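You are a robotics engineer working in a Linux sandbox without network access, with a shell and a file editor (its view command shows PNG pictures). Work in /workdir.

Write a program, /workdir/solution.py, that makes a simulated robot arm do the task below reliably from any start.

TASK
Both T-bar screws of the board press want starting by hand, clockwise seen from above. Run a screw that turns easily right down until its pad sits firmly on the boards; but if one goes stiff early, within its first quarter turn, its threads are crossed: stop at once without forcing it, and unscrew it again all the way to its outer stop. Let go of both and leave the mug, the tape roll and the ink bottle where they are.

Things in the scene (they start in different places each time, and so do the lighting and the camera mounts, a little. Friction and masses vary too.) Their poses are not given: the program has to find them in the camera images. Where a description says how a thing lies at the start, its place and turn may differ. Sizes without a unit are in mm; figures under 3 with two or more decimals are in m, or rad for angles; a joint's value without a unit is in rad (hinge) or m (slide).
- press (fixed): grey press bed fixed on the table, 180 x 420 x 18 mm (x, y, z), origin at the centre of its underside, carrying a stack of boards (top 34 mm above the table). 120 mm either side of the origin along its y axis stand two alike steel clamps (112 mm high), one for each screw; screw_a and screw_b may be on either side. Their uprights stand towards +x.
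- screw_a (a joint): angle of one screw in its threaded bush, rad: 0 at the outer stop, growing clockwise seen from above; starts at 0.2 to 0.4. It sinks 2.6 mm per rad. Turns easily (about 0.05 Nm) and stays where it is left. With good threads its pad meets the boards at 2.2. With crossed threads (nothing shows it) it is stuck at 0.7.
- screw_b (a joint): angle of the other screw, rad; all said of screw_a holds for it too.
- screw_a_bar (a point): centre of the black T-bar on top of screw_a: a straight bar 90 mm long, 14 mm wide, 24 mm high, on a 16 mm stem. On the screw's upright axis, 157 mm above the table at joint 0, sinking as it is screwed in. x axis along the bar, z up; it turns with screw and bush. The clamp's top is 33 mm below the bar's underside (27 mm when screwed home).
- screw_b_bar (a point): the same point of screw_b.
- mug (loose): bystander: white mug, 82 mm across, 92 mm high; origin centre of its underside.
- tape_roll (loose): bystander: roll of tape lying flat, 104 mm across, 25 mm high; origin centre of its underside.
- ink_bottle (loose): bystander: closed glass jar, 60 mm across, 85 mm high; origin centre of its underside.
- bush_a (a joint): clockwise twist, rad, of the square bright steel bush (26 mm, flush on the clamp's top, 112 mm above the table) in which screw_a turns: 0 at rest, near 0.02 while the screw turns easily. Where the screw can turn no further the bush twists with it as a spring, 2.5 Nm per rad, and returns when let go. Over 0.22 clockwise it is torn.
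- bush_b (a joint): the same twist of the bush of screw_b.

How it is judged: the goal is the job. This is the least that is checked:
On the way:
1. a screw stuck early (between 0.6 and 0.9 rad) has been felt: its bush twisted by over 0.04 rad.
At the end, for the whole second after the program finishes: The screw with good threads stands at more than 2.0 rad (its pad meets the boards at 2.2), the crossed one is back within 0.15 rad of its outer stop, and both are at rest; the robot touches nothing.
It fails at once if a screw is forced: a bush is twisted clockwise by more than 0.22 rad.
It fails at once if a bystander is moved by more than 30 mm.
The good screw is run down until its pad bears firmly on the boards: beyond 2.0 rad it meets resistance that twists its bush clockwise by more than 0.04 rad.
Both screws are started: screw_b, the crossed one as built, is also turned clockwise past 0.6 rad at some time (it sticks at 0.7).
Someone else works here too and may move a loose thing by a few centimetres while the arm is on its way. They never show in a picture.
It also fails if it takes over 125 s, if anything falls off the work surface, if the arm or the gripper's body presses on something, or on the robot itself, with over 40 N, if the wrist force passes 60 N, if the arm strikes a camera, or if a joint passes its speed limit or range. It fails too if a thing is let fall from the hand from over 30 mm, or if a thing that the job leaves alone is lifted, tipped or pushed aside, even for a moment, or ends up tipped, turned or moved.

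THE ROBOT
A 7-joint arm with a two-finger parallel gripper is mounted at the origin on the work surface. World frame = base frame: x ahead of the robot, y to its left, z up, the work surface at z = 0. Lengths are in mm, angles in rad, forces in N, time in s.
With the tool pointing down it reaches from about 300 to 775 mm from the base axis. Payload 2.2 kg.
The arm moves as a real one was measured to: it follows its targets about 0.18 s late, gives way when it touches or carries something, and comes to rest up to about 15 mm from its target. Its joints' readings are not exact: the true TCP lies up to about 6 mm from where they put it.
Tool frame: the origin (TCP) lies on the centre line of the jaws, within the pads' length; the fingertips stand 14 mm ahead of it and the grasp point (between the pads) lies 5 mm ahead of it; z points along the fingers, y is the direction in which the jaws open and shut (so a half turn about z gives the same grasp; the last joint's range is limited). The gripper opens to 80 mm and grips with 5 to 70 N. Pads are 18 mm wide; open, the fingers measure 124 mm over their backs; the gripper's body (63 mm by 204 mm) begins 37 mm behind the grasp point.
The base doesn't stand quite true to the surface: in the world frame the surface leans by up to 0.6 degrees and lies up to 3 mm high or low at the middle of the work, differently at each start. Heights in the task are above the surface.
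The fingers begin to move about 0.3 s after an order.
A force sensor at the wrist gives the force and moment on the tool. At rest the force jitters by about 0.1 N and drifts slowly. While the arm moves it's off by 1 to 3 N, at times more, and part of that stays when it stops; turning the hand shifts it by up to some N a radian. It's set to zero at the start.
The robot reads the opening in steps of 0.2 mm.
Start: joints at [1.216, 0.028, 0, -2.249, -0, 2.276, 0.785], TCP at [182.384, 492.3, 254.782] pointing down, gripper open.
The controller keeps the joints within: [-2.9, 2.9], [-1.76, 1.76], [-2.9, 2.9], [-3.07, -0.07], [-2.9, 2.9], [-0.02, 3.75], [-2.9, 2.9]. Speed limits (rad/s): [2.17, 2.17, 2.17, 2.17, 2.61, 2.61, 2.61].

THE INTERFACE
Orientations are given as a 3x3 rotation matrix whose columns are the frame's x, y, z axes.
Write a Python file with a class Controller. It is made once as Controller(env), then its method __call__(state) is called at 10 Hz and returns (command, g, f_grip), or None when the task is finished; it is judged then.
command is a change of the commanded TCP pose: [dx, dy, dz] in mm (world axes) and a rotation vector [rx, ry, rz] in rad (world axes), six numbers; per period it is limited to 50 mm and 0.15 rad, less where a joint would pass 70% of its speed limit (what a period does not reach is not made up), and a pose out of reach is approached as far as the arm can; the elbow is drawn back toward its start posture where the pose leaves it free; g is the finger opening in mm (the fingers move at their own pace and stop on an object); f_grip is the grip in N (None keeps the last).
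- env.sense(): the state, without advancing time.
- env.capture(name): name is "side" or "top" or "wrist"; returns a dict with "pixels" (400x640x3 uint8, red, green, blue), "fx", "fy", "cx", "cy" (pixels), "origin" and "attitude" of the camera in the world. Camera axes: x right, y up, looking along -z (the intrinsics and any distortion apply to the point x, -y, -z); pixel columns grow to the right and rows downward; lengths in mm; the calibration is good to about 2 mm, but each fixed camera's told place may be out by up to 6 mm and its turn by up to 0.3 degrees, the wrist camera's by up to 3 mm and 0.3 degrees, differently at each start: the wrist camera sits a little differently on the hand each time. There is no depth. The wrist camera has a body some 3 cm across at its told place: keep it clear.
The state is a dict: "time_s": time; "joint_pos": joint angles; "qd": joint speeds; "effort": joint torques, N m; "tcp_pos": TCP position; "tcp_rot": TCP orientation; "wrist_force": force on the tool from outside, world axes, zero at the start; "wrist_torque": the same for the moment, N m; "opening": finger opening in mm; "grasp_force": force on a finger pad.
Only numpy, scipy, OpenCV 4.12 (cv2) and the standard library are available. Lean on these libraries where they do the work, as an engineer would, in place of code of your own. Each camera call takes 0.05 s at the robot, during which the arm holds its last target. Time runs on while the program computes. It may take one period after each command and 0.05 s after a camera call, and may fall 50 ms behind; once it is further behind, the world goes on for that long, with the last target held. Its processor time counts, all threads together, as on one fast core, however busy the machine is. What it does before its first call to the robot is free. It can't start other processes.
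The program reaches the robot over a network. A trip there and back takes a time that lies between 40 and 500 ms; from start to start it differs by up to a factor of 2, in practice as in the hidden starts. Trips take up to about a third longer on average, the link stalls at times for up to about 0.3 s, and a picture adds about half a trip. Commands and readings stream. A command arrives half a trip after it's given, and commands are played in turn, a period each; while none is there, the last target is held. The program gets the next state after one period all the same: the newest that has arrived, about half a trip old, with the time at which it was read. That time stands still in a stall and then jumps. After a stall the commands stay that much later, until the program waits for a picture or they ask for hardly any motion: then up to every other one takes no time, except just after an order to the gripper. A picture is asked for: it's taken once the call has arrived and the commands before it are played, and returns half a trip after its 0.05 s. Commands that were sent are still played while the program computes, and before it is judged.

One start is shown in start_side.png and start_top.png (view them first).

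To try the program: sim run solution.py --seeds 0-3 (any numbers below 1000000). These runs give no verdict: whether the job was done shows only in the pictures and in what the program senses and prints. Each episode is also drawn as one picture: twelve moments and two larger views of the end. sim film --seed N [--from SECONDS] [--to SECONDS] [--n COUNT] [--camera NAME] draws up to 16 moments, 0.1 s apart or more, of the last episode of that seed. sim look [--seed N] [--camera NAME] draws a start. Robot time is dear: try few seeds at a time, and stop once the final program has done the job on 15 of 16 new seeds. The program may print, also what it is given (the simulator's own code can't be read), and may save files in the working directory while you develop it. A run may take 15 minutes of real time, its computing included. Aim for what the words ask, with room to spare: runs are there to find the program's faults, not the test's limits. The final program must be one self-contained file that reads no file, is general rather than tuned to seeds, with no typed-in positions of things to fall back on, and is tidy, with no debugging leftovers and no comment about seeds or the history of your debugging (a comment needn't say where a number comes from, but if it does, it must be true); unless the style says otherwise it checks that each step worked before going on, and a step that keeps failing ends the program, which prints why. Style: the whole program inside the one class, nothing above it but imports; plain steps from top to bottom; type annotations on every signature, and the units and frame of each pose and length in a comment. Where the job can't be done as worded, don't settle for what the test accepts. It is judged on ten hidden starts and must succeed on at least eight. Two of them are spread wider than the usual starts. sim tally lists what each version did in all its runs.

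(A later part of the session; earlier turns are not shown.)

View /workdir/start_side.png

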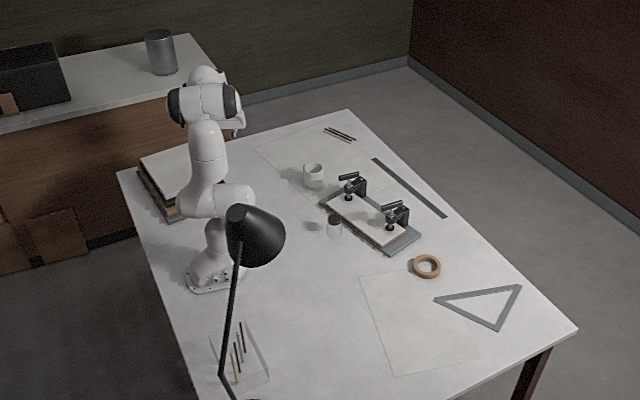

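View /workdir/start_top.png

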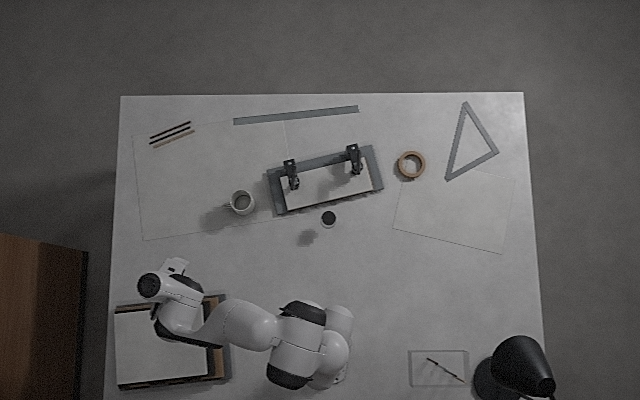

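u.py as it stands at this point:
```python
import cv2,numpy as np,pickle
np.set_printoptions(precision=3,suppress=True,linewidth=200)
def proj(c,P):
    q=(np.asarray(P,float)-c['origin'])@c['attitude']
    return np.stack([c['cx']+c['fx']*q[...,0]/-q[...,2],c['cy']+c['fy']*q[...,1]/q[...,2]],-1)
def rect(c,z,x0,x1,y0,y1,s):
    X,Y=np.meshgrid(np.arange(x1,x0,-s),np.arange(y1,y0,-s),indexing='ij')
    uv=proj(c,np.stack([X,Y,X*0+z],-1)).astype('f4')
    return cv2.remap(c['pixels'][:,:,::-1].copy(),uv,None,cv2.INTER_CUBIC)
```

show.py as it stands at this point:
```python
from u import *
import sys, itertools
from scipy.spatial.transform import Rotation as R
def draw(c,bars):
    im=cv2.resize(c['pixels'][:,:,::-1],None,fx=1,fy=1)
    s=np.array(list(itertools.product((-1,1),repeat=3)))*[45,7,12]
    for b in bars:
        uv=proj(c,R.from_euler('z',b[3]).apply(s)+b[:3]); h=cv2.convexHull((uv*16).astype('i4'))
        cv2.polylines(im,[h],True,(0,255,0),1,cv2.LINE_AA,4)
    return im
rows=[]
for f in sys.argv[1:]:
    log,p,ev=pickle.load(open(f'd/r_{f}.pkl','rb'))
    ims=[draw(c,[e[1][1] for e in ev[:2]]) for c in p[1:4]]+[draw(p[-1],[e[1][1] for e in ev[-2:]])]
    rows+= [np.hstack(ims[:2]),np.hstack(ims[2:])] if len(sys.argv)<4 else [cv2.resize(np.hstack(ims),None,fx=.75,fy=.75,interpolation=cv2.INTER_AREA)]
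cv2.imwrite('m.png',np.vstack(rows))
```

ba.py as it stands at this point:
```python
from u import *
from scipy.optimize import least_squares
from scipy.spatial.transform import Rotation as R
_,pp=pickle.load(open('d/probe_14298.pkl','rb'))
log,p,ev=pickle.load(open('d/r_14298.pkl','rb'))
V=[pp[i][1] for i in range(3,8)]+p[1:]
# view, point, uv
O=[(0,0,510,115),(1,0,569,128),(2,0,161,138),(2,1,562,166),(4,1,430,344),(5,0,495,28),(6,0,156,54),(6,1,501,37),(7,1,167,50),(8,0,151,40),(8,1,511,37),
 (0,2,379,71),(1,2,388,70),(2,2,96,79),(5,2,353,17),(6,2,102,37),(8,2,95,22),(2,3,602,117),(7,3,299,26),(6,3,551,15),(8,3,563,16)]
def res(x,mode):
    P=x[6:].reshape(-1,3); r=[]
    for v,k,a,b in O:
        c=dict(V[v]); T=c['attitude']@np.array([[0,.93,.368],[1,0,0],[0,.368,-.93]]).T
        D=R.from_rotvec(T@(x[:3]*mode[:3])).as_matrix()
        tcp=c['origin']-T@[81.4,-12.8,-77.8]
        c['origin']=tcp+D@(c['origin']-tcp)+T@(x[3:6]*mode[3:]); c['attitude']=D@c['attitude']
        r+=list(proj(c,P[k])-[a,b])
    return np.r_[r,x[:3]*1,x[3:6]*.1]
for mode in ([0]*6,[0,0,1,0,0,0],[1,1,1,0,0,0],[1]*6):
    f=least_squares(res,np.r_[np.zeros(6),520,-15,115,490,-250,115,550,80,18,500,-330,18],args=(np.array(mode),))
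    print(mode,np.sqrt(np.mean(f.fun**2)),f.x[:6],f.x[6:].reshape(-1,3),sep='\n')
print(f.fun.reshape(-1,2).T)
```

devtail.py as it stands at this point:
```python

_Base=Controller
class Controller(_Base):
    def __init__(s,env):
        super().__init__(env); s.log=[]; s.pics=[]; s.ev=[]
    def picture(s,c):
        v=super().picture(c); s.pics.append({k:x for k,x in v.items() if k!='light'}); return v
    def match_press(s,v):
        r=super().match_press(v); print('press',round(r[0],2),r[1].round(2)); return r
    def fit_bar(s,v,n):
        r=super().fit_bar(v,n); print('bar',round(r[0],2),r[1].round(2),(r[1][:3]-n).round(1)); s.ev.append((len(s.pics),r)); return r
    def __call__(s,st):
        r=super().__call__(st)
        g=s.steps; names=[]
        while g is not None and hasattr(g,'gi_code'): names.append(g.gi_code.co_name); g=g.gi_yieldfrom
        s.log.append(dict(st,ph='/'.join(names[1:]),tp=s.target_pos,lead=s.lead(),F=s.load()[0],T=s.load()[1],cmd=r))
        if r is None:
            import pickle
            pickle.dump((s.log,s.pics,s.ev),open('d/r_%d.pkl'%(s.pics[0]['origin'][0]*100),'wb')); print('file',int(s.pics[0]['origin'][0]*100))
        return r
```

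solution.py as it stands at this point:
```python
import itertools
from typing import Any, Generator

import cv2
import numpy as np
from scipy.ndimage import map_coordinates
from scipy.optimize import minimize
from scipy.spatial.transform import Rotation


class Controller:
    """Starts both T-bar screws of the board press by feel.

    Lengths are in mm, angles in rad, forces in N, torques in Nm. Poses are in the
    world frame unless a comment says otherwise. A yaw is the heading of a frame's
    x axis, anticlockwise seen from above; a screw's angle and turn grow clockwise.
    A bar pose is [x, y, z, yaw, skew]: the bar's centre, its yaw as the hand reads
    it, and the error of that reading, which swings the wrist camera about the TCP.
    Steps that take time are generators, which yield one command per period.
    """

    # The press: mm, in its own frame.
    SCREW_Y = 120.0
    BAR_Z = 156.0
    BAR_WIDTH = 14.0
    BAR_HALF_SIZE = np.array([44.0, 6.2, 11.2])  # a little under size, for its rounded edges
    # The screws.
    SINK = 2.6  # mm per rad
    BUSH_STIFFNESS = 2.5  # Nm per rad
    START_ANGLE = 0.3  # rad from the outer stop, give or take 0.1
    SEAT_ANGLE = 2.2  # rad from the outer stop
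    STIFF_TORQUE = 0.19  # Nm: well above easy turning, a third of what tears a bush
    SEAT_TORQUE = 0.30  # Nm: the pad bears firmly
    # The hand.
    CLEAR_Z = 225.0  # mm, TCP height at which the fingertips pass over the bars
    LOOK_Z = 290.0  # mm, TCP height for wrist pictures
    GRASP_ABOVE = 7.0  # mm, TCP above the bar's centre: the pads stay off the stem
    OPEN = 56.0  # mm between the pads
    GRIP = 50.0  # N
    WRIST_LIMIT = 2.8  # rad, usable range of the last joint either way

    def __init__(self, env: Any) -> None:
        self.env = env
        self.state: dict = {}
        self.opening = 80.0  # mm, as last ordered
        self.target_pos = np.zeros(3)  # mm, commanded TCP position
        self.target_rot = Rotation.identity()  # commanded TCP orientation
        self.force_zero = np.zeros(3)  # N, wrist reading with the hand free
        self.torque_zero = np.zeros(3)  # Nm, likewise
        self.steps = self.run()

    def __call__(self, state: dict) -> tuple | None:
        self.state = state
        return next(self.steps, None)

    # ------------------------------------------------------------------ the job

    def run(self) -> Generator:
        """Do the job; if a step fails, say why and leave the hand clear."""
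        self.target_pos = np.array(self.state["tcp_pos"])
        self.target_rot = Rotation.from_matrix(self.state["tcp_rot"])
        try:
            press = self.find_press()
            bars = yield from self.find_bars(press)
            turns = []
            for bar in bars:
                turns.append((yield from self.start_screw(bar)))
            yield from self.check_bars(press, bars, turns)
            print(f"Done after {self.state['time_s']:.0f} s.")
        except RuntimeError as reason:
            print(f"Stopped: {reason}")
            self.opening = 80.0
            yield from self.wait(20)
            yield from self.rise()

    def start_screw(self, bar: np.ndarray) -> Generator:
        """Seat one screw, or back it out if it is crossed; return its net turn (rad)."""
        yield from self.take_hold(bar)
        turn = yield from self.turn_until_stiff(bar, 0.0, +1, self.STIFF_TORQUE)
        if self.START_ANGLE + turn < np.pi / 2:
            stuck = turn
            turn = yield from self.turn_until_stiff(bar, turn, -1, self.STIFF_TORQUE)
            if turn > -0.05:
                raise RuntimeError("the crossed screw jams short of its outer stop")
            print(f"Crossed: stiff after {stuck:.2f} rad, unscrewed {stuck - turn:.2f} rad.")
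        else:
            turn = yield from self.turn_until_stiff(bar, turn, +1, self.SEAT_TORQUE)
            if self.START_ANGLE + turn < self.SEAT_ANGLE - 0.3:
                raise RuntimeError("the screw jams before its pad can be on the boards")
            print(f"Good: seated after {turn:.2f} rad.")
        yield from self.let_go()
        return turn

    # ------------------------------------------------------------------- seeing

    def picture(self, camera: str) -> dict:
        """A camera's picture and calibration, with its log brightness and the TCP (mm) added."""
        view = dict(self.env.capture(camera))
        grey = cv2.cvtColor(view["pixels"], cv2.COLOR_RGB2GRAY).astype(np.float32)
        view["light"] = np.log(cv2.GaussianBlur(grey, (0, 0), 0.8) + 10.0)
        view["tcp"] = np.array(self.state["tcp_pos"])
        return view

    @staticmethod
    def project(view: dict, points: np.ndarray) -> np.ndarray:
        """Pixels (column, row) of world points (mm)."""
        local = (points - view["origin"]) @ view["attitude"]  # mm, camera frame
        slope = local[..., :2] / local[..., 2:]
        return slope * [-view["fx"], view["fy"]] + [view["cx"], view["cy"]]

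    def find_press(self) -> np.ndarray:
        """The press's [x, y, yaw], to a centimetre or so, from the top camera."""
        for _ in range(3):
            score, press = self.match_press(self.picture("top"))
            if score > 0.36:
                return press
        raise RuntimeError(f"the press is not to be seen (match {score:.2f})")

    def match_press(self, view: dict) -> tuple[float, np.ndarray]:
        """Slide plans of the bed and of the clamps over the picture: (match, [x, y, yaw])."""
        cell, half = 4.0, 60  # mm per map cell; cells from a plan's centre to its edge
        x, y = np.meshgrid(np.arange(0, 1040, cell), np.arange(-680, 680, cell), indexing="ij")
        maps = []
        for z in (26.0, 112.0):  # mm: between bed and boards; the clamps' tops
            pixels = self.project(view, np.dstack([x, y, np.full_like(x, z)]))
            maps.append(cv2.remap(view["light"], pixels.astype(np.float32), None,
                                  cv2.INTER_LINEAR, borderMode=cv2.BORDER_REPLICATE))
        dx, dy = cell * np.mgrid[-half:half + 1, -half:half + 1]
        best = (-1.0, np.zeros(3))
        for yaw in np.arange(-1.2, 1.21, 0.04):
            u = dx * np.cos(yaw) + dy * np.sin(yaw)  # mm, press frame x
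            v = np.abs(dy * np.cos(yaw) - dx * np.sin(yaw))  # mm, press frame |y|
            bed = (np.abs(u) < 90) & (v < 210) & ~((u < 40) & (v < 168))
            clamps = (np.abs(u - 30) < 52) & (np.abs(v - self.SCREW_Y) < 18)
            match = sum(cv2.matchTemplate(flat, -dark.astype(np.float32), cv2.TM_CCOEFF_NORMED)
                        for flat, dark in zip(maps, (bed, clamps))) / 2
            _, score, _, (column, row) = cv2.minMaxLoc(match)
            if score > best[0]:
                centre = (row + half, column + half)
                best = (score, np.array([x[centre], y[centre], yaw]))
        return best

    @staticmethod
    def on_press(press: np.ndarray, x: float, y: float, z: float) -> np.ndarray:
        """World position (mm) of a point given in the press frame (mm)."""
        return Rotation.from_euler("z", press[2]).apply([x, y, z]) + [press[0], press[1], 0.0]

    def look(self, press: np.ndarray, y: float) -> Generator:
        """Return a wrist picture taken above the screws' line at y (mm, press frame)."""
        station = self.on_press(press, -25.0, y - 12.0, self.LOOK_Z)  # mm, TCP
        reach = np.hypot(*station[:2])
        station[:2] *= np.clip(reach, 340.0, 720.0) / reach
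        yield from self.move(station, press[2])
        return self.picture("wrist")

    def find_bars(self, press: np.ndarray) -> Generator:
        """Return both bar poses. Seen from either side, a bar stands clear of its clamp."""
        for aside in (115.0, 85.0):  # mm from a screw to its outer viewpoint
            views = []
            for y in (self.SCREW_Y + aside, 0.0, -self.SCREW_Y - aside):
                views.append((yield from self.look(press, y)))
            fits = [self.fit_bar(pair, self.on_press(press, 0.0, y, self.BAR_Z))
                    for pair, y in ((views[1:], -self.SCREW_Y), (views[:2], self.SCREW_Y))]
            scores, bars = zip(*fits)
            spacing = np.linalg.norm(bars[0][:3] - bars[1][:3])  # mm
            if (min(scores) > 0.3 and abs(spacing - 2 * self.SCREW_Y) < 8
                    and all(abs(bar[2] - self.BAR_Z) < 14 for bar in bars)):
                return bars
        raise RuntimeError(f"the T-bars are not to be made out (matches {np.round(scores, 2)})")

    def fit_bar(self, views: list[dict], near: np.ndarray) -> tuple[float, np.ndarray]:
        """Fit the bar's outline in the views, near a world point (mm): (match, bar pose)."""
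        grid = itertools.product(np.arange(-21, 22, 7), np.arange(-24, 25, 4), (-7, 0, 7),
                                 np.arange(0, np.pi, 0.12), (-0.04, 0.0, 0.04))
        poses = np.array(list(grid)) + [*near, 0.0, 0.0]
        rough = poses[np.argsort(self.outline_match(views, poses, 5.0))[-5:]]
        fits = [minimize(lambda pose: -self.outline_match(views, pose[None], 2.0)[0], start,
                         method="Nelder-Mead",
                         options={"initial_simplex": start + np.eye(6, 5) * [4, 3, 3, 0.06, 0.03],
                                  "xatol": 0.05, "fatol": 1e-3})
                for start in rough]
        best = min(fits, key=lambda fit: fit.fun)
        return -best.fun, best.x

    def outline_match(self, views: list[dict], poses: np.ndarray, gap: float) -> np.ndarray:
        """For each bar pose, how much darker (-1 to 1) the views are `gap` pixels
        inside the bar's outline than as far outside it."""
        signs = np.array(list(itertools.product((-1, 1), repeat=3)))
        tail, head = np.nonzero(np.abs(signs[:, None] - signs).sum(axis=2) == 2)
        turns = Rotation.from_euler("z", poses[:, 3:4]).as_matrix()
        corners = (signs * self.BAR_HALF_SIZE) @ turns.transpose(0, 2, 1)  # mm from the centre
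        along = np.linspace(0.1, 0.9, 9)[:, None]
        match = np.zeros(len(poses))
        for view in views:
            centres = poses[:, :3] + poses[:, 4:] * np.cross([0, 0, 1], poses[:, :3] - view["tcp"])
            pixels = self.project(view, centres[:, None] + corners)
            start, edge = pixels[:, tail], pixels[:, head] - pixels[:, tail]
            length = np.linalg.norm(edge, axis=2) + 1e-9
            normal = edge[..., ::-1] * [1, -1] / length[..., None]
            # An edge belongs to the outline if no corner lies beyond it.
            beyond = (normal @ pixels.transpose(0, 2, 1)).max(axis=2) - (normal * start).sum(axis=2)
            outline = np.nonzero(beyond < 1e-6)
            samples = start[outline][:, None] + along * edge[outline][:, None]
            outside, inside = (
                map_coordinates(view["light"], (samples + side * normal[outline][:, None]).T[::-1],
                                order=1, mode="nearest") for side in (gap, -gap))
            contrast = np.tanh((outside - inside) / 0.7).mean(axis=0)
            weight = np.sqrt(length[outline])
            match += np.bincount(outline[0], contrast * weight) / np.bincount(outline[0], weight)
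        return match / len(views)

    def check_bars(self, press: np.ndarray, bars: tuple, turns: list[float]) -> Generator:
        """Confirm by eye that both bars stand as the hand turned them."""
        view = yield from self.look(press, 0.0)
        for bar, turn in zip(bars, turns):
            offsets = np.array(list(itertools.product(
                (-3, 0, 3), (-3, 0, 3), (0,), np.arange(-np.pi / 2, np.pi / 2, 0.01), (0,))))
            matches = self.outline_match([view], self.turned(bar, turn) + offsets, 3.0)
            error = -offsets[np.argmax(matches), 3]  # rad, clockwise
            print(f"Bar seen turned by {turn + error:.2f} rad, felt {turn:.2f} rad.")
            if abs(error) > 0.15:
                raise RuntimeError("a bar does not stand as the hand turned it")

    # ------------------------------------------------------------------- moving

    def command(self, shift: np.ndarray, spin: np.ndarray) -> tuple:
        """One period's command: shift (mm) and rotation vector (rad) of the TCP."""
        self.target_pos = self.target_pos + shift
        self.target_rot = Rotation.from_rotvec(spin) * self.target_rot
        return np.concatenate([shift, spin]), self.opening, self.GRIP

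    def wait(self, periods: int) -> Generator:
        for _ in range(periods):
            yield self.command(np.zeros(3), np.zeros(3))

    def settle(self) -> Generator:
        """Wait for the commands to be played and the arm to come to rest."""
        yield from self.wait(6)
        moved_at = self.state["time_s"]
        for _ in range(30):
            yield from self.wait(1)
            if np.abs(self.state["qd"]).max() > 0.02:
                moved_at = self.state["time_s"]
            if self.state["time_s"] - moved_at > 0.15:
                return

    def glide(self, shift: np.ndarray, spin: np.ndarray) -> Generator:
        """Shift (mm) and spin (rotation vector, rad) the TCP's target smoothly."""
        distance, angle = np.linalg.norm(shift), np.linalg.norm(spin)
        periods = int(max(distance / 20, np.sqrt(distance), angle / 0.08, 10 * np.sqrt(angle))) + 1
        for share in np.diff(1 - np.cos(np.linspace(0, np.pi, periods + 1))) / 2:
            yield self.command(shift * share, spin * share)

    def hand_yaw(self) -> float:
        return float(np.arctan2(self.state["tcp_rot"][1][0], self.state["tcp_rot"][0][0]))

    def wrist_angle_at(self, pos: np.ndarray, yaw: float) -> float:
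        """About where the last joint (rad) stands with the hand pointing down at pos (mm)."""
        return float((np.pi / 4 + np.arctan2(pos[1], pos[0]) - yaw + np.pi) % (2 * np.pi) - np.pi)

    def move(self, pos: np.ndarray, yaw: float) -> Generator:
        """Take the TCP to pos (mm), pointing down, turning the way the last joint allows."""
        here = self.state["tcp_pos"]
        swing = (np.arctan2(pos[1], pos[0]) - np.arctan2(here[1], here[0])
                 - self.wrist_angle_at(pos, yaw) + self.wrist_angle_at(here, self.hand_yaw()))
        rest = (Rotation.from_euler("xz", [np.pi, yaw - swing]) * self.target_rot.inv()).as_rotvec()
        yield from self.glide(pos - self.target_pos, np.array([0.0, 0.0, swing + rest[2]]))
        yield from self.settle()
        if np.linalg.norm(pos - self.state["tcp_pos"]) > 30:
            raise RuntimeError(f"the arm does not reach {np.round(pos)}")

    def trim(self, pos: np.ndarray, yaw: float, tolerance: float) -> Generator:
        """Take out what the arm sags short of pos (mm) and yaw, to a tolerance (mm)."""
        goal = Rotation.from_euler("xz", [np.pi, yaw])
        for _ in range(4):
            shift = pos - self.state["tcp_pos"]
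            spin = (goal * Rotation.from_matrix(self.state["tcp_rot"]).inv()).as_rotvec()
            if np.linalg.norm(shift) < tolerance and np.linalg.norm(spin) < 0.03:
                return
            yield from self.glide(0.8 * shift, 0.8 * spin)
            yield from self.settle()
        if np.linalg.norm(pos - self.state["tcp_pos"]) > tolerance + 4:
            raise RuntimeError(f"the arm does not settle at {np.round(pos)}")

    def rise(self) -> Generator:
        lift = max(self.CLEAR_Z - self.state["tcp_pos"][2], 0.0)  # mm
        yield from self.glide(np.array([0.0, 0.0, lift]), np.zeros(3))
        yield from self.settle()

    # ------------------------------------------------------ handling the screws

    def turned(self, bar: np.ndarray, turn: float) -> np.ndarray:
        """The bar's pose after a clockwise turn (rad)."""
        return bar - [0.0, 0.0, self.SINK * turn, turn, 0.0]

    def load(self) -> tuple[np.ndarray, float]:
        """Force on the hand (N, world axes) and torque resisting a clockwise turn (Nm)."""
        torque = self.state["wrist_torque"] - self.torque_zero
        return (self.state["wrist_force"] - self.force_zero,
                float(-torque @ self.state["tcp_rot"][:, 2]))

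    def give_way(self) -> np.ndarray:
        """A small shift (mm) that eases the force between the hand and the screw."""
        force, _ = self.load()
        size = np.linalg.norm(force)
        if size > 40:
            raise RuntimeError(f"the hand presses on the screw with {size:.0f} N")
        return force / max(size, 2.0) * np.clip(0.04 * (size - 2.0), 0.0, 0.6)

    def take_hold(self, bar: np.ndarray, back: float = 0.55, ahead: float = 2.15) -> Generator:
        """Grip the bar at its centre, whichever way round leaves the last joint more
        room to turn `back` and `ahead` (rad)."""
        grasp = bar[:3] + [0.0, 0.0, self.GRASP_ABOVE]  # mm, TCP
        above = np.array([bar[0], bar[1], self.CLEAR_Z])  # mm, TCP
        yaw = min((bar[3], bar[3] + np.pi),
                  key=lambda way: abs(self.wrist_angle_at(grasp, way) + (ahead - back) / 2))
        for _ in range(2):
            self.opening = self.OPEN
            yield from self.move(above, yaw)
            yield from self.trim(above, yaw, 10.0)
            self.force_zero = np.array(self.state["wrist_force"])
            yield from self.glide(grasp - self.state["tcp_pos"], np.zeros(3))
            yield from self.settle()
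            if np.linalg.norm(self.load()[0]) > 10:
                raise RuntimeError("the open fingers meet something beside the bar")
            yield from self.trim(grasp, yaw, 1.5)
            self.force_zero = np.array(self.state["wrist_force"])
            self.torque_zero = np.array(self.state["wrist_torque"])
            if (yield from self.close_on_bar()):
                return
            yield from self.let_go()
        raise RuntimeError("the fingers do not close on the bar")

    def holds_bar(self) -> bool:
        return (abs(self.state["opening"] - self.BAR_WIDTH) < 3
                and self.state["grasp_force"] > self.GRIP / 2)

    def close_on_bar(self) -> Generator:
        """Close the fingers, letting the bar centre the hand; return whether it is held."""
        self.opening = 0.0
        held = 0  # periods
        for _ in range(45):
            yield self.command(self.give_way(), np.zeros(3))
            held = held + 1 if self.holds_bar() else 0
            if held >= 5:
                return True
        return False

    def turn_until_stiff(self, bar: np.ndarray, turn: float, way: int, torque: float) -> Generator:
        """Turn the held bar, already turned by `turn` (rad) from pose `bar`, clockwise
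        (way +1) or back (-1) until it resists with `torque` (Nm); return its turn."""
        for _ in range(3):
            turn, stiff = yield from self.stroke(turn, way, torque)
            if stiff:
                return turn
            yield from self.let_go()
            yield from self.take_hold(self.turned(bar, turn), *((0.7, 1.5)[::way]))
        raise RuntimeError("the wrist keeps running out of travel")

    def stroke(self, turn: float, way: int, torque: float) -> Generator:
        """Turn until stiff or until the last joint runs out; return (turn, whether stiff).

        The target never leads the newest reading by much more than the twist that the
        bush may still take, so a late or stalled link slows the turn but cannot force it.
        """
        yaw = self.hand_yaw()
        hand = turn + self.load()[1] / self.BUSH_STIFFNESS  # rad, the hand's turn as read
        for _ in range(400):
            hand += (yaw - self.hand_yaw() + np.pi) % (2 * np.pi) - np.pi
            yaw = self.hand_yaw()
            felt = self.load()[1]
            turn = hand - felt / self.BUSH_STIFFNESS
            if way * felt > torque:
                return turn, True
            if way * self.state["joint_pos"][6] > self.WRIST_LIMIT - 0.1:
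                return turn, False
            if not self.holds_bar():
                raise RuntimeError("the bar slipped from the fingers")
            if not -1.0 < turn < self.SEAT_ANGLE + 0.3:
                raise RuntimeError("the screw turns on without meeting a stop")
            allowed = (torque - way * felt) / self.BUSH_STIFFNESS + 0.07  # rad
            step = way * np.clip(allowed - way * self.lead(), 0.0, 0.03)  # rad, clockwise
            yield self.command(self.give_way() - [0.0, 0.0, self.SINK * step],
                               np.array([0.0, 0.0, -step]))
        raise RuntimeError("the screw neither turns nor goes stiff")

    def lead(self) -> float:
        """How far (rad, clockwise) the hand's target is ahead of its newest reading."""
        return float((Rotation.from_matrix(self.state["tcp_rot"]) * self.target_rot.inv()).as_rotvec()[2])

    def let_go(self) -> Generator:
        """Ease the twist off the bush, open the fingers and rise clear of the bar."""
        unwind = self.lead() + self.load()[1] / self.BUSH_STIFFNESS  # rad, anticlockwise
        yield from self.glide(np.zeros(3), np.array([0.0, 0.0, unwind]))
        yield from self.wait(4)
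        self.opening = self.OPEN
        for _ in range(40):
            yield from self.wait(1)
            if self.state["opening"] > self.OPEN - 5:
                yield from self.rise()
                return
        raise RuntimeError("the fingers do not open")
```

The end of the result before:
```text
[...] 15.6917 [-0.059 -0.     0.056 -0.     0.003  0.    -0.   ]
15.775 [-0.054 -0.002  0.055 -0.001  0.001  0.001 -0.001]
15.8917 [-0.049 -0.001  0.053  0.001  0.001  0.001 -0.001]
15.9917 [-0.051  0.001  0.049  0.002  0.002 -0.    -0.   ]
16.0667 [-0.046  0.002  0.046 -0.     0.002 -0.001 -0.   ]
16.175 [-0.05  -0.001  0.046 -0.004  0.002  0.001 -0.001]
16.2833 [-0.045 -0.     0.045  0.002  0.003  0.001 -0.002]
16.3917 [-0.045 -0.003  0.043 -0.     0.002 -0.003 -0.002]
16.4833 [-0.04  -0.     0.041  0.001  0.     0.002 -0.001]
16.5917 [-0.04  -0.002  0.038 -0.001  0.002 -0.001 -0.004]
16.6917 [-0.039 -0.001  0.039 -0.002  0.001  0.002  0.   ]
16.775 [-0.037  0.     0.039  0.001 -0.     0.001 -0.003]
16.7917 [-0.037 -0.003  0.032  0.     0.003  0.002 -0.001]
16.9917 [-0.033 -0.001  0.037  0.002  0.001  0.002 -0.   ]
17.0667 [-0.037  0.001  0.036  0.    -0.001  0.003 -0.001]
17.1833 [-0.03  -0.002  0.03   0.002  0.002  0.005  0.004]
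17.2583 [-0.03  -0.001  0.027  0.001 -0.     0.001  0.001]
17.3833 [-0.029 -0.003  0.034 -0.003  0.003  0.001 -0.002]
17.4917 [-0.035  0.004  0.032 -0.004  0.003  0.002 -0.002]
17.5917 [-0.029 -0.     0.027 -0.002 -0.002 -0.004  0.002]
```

```bash
cd /workdir; python3 - <<'E'
s=open('solution.py').read()
def rep(a,b):
    global s
    assert s.count(a)==1,a
    s=s.replace(a,b)
rep('''        yield from self.wait(6)
        moved_at = self.state["time_s"]
        for _ in range(30):
            yield from self.wait(1)
            if np.abs(self.state["qd"]).max() > 0.02:
                moved_at = self.state["time_s"]
            if self.state["time_s"] - moved_at > 0.15:
                return
''','''        yield from self.wait(6)
        for _ in range(10):
            before = self.state
            yield from self.wait(2)
            if (self.state["time_s"] - before["time_s"] > 0.15
                    and np.linalg.norm(self.state["tcp_pos"] - before["tcp_pos"]) < 0.4
                    and np.abs(self.state["tcp_rot"] - before["tcp_rot"]).max() < 0.004):
                return
''')
rep('trim(grasp, yaw, 1.5)','trim(grasp, yaw, 2.0)')
open('solution.py','w').write(s)
E
cat > pl.py <<'E'
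from u import *
import sys
W,H=640,300
out=[]
for f in sys.argv[1:]:
    log,p,ev=pickle.load(open(f'd/r_{f}.pkl','rb'))
    b=[e[1][1] for e in ev[:2]]; d=b[1]-b[0]; py=np.arctan2(d[1],d[0])-np.pi/2
    im=np.full((H,W,3),255,'u1')
    X=lambda a:int((a+.3)*W/2.9); Y=lambda t:int(H*.6-t*300)
    for a in (0,.7,2,2.2): cv2.line(im,(X(a),0),(X(a),H),(200,200,200))
    for t in (0,.1,.3,.55,-.1): cv2.line(im,(0,Y(t)),(W,Y(t)),(200,200,200))
    txt=f
    for k,col in ((0,(255,0,0)),(1,(0,0,255))):
        a0=(py-(b[k][3]-b[k][4])+np.pi/2)%np.pi-np.pi/2
        L=[s for s in log if ('stroke' in s['ph'] or 'let_go' in s['ph']) and s['opening']<17 and np.linalg.norm(s['tcp_pos'][:2]-b[k][:2])<30]
        if not L: continue
        y=np.unwrap([np.arctan2(s['tcp_rot'][1,0],s['tcp_rot'][0,0]) for s in L],period=np.pi)
        a=a0+((b[k][3]-y[0]+np.pi/2)%np.pi-np.pi/2)+y[0]-y
        T=np.array([s['T'] for s in L]); z=np.array([s['tcp_pos'][2] for s in L])
        cv2.polylines(im,[np.array([(X(i),Y(t)) for i,t in zip(a,T)])],False,col)
        cv2.polylines(im,[np.array([(X(i),int(30+(z[0]-t)*15)) for i,t in zip(a,z)])],False,(0,150,0))
        print(f,k,f"a0 {a0:.2f} Tmax {T.max():.2f} Tmin {T.min():.2f} amax {a.max():.2f} screwmax {(a-T/2.5).max():.2f} end {a[-1]-T[-1]/2.5:.2f} open {L[3]['opening']:.1f} Fmax {max(np.linalg.norm(s['F']) for s in L):.1f} dur {L[-1]['time_s']-L[0]['time_s']:.1f} q7 {min(s['joint_pos'][6] for s in L):.2f}..{max(s['joint_pos'][6] for s in L):.2f}",(L[0]['tcp_pos']-b[k][:3]).round(1),(L[-1]['tcp_pos']-L[0]['tcp_pos']).round(1))
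    cv2.putText(im,txt,(5,H-8),0,.5,(0,0,0)); out.append(im)
if len(out)%2: out.append(out[0]*0)
cv2.imwrite('p.png',np.vstack([np.hstack(out[i:i+2]) for i in range(0,len(out),2)]))
E
cat > go.sh <<'E'
cat solution.py devtail.py > dev.py; sim run dev.py --seeds $1 | tee last.txt | grep -v drawn; F=$(grep -oP 'file \K-?\d+' last.txt); python3 pl.py $F; python3 show.py $F
E
sed -i "s/e\[1\]\[1\] for e in ev\[-2:\]/e[1][1] for e in ev[:0]/; s/uv=proj(c,R.from_euler('z',b\[3\]).apply(s)+b\[:3\])/uv=proj(c,R.from_euler('z',b[3]).apply(s)+b[:3]+b[4]*np.cross([0,0,1],b[:3]-c['tcp']))/" show.py
bash go.sh 1-3
```

View /workdir/m.png

View /workdir/p.png

```text
seed 1: ran (65.74 s, 1.68 s of it while the program computed)
  peaks (forces smoothed over 0.04 s; joint_speed as a share of its limit): {'wrist_N': 7.24, 'joint_speed': 0.45}
  printed:
    press 0.54 [ 6.52e+02  1.20e+02 -8.00e-02]
    bar 0.49 [ 6.5423e+02 -1.3310e+01  1.5555e+02  2.7300e+00  5.0000e-02] [ 11.8 -13.7  -0.4]
    bar 0.51 [6.7380e+02 2.2639e+02 1.5665e+02 2.8300e+00 4.0000e-02] [ 12.2 -13.2   0.7]
    Good: seated after 1.72 rad.
    Crossed: stiff after 0.43 rad, unscrewed 0.71 rad.
    Bar seen turned by 1.74 rad, felt 1.72 rad.
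    Bar seen turned by -0.26 rad, felt -0.28 rad.
    Done after 64 s.
    file 16486
seed 2: ran (65.28 s, 1.72 s of it while the program computed)
  peaks (forces smoothed over 0.04 s; joint_speed as a share of its limit): {'wrist_N': 7.1, 'joint_speed': 0.43}
  printed:
    press 0.56 [ 4.36e+02 -1.16e+02 -1.20e-01]
    bar 0.59 [ 4.1708e+02 -2.4786e+02  1.5340e+02  2.7100e+00  4.0000e-02] [ -4.5 -12.7  -2.6]
    bar 0.52 [ 4.4894e+02 -9.1000e+00  1.5359e+02  2.7600e+00  4.0000e-02] [ -1.4 -12.2  -2.4]
    Good: seated after 1.77 rad.
    Crossed: stiff after 0.42 rad, unscrewed 0.71 rad.
    Bar seen turned by 1.77 rad, felt 1.77 rad.
    Bar seen turned by -0.26 rad, felt -0.29 rad.
    Done after 63 s.
    file 14298
seed 3: ran (67.5 s, 1.65 s of it while the program computed)
  peaks (forces smoothed over 0.04 s; joint_speed as a share of its limit): {'wrist_N': 6.04, 'joint_speed': 0.44}
  printed:
    press 0.52 [ 5.60e+02 -1.24e+02 -3.20e-01]
    bar 0.59 [ 5.2229e+02 -2.3848e+02  1.5459e+02  2.5300e+00  4.0000e-02] [ 0.  -0.6 -1.4]
    bar 0.58 [ 5.9991e+02 -1.0590e+01  1.5566e+02  2.5100e+00  4.0000e-02] [ 2.2 -0.5 -0.3]
    Good: seated after 1.80 rad.
    Crossed: stiff after 0.34 rad, unscrewed 0.69 rad.
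    Bar seen turned by 1.82 rad, felt 1.80 rad.
    Bar seen turned by -0.33 rad, felt -0.35 rad.
    Done after 66 s.
    file 15557
3 run
16486 0 a0 0.38 Tmax 0.33 Tmin -0.00 amax 2.26 screwmax 2.16 end 2.13 open 13.8 Fmax 7.7 dur 14.7 q7 -1.93..-0.10 [1.2 0.7 6.6] [-0.4 -0.2 -4.1]
16486 1 a0 0.27 Tmax 0.28 Tmin -0.28 amax 0.82 screwmax 0.71 end -0.03 open 13.8 Fmax 4.1 dur 11.4 q7 -2.10..-1.19 [0.5 0.6 8. ] [0.5 0.2 0.7]
14298 0 a0 0.33 Tmax 0.32 Tmin 0.01 amax 2.24 screwmax 2.15 end 2.11 open 13.8 Fmax 7.3 dur 13.0 q7 0.68..2.59 [3.5 2.8 6.1] [-1.9 -0.1 -4.1]
14298 1 a0 0.28 Tmax 0.29 Tmin -0.29 amax 0.81 screwmax 0.70 end -0.04 open 13.8 Fmax 6.3 dur 9.8 q7 -2.41..-1.47 [1.2 3.5 7.9] [0.4 0.3 0.7]
15557 0 a0 0.32 Tmax 0.31 Tmin -0.02 amax 2.27 screwmax 2.19 end 2.14 open 13.8 Fmax 5.7 dur 14.0 q7 -2.17..-0.22 [1.7 2.  6.8] [-3.   0.1 -4.3]
15557 1 a0 0.34 Tmax 0.27 Tmin -0.29 amax 0.79 screwmax 0.69 end -0.01 open 13.8 Fmax 3.7 dur 10.2 q7 -2.19..-1.27 [2.2 1.4 6.7] [0.8 0.7 0.8]
```

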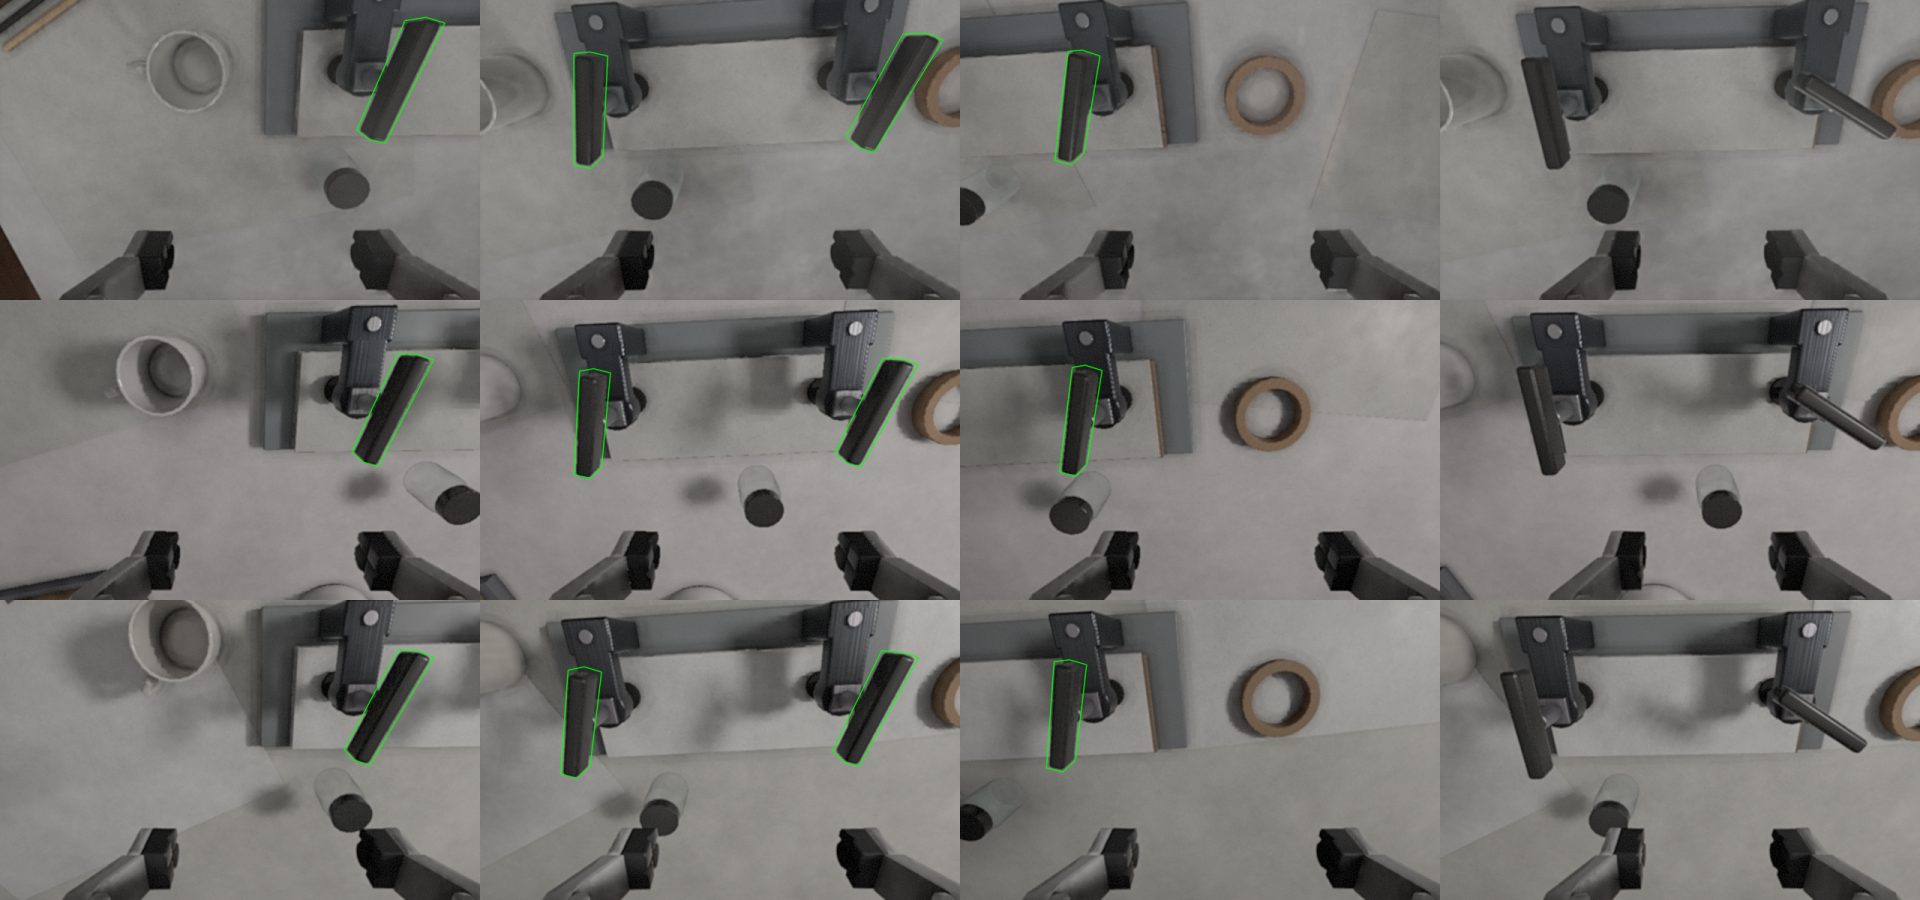

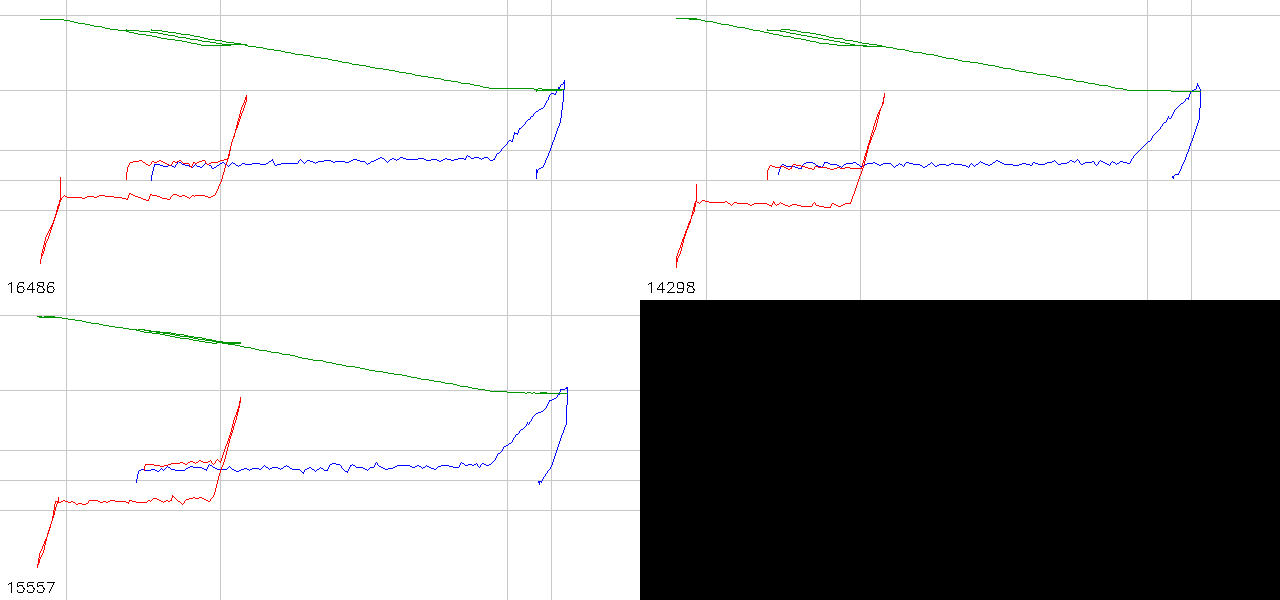

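```bash
cd /workdir; python3 - <<'E'
s=open('solution.py').read()
def rep(a,b):
    global s
    assert s.count(a)==1,a
    s=s.replace(a,b)
rep('STIFF_TORQUE = 0.19','STIFF_TORQUE = 0.18')
rep('SEAT_TORQUE = 0.30  # Nm: the pad bears firmly','SEAT_TORQUE = 0.35  # Nm: the pad bears firmly; 0.55 tears a bush')
rep('''        self.target_pos = np.zeros(3)  # mm, commanded TCP position
        self.target_rot = Rotation.identity()  # commanded TCP orientation
''','''        self.target_yaw = 0.0  # rad, the hand's yaw as commanded
''')
rep('''        self.target_pos = np.array(self.state["tcp_pos"])
        self.target_rot = Rotation.from_matrix(self.state["tcp_rot"])
''','''        self.target_yaw = self.hand_yaw()
''')
rep('''        self.target_pos = self.target_pos + shift
        self.target_rot = Rotation.from_rotvec(spin) * self.target_rot
''','''        self.target_yaw += spin[2]
''')
rep('340.0, 720.0','340.0, 750.0')
rep('np.arange(-21, 22, 7), np.arange(-24, 25, 4)','np.arange(-28, 29, 7), np.arange(-28, 29, 4)')
rep('''        rest = (Rotation.from_euler("xz", [np.pi, yaw - swing]) * self.target_rot.inv()).as_rotvec()
        yield from self.glide(pos - self.target_pos, np.array([0.0, 0.0, swing + rest[2]]))
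''','''        yield from self.glide(pos - here, np.array([0.0, 0.0, swing]))
''')
rep('''        return float((np.pi / 4 + np.arctan2(pos[1], pos[0]) - yaw + np.pi) % (2 * np.pi) - np.pi)
''','''        return self.wrap(np.pi / 4 + np.arctan2(pos[1], pos[0]) - yaw)
''')
rep('''    def hand_yaw(self) -> float:
        return float(np.arctan2(self.state["tcp_rot"][1][0], self.state["tcp_rot"][0][0]))
''','''    @staticmethod
    def wrap(angle: float) -> float:
        """The same angle (rad) between -pi and pi."""
        return float((angle + np.pi) % (2 * np.pi) - np.pi)

    def hand_yaw(self) -> float:
        """The hand's yaw (rad) as last read."""
        return float(np.arctan2(self.state["tcp_rot"][1][0], self.state["tcp_rot"][0][0]))

    def lead(self) -> float:
        """How far (rad, clockwise) the hand's target is ahead of its newest reading."""
        return self.wrap(self.hand_yaw() - self.target_yaw)
''')
rep('''    def lead(self) -> float:
        """How far (rad, clockwise) the hand's target is ahead of its newest reading."""
        return float((Rotation.from_matrix(self.state["tcp_rot"]) * self.target_rot.inv()).as_rotvec()[2])

''','')
rep('hand += (yaw - self.hand_yaw() + np.pi) % (2 * np.pi) - np.pi','hand += self.wrap(yaw - self.hand_yaw())')
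rep('''way * self.state["joint_pos"][6] > self.WRIST_LIMIT - 0.1''','''way * (self.state["joint_pos"][6] + self.lead()) > self.WRIST_LIMIT''')
rep('''self.turned(bar, turn), *((0.7, 1.5)[::way]))''','''self.turned(bar, turn))''')
rep('''bar: np.ndarray, back: float = 0.55, ahead: float = 2.15) -> Generator:
        """Grip the bar at its centre, whichever way round leaves the last joint more
        room to turn `back` and `ahead` (rad)."""
''','''bar: np.ndarray) -> Generator:
        """Grip the bar at its centre, whichever way round leaves the last joint more room."""
''')
rep('''        yaw = min((bar[3], bar[3] + np.pi),
                  key=lambda way: abs(self.wrist_angle_at(grasp, way) + (ahead - back) / 2))
''','''        midway = self.SEAT_ANGLE / 2 - self.START_ANGLE  # rad to the middle of the screw's travel
        yaw = min((bar[3], bar[3] + np.pi),
                  key=lambda option: abs(self.wrist_angle_at(grasp, option) + midway))
''')
rep('''            if (yield from self.close_on_bar()):
                return
''','''            if (yield from self.close_on_bar()):
                # At rest only joint friction parts target and hand; more is motion the arm dropped.
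                self.target_yaw = self.hand_yaw() - np.clip(self.lead(), -0.03, 0.03)
                return
''')
rep('''    def rise(self) -> Generator:
''','''    def rise(self) -> Generator:
        """Lift the hand straight up until it clears the bars."""
''')
rep('''    def wait(self, periods: int) -> Generator:
''','''    def wait(self, periods: int) -> Generator:
        """Hold the target."""
''')
rep('''    def holds_bar(self) -> bool:
''','''    def holds_bar(self) -> bool:
        """Whether the fingers squeeze something as wide as a bar."""
''')
rep('''/ self.BUSH_STIFFNESS + 0.07  # rad
''','''/ self.BUSH_STIFFNESS + self.SLACK  # rad
''')
rep('''    WRIST_LIMIT =''','''    SLACK = 0.07  # rad of lead that keeps the last joint moving against its own friction
    WRIST_LIMIT =''')
rep('''        return turn

    # ------------------------------------------------------------------- seeing''','''        return turn

    # ------------------------------------------------------------------- seeing''')
open('solution.py','w').write(s)
E
sed -i 's/tp=s.target_pos/tp=st["tcp_pos"]/; s/^_Base=Controller/_Base=Controller; np.set_printoptions(suppress=True)/' devtail.py
cat solution.py devtail.py > dev2.py; echo "Controller.WRIST_LIMIT=2.25" >> dev2.py; sim run dev2.py --seeds 2; python3 pl.py 14298
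for s in $(seq 10 39); do sim look --seed $s --camera top; done > looks.txt
cat > t2.py <<'E'
from u import *
import solution
C=solution.Controller(None)
log,p,ev=pickle.load(open('d/r_14298.pkl','rb'))
class E:
    def capture(s,i): return p[0]
C.env=E(); C.state={'tcp_pos':np.zeros(3)}; o=[]
for l in open('looks.txt'):
    im=cv2.imread(l.split()[1]); p[0]['pixels']=im[:,:,::-1].copy(); sc,pr=C.match_press(C.picture(0)); print(round(sc,2),pr,end='; ')
    for y in (-120,120): cv2.circle(im,tuple(proj(p[0],C.on_press(pr,0,y,112)).round().astype(int).tolist()),2,(0,255,0),-1)
    o.append(im[80:290,170:480])
cv2.imwrite('m.png',np.vstack([np.hstack(o[i:i+6]) for i in range(0,30,6)]))
E
python3 t2.py
```

View /workdir/m.png

```text
seed 2: ran (104.56 s, 2.38 s of it while the program computed)
  peaks (forces smoothed over 0.04 s; joint_speed as a share of its limit): {'wrist_N': 8.17, 'joint_speed': 0.48}
  printed:
    press 0.56 [ 436.   -116.     -0.12]
    bar 0.58 [ 417.15 -248.04  153.37    2.71    0.04] [ -4.5 -12.9  -2.6]
    bar 0.53 [448.98  -9.08 153.57   2.77   0.04] [ -1.4 -12.2  -2.4]
    Good: seated after 1.78 rad.
    Stopped: the wrist keeps running out of travel
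    file 14298
seed 2 drawn, picture: /workdir/pics/film_6_2.png
1 run
14298 0 a0 0.34 Tmax 0.36 Tmin -0.06 amax 2.28 screwmax 2.18 end 2.13 open 13.8 Fmax 8.2 dur 28.2 q7 -1.01..2.23 [1.  4.2 6.7] [-2.3 -3.5 -2.8]
14298 1 a0 0.28 Tmax 0.27 Tmin -0.10 amax 0.80 screwmax 0.70 end 0.10 open 13.8 Fmax 6.0 dur 31.2 q7 -2.23..-1.47 [1.6 3.5 7.9] [-0.7  0.2 -0.8]
0.46 [ 632.   -148.     -0.48]; 0.48 [612.   -56.    -0.76]; 0.52 [472.   216.     0.12]; 0.56 [500.   44.   -0.2]; 0.57 [444.    92.     0.64]; 0.55 [620.    56.    -0.24]; 0.53 [ 556.   -112.     -0.08]; 0.48 [ 580.   -120.     -0.08]; 0.56 [560.  68.   0.]; 0.53 [560.   156.    -0.56]; 0.56 [460.   64.    0.2]; 0.51 [516.  132.   -0.4]; 0.47 [556.   -32.     0.08]; 0.55 [612.   124.     0.24]; 0.55 [508.   120.     0.28]; 0.51 [ 508.   -168.     -0.04]; 0.57 [476. -68.   0.]; 0.46 [456.   -56.    -0.32]; 0.5 [560.   240.    -0.08]; 0.53 [428.    -8.    -0.12]; 0.55 [484.  -96.   -0.2]; 0.54 [608.     4.     0.32]; 0.53 [468.    -8.    -0.12]; 0.51 [628.  116.    0.2]; 0.49 [488.    88.    -0.08]; 0.55 [420.    52.     0.12]; 0.52 [452.   32.   -0.4]; 0.5 [472.    48.     0.32]; 0.53 [484.  44.   0.]; 0.52 [500.   60.   -0.2];
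```

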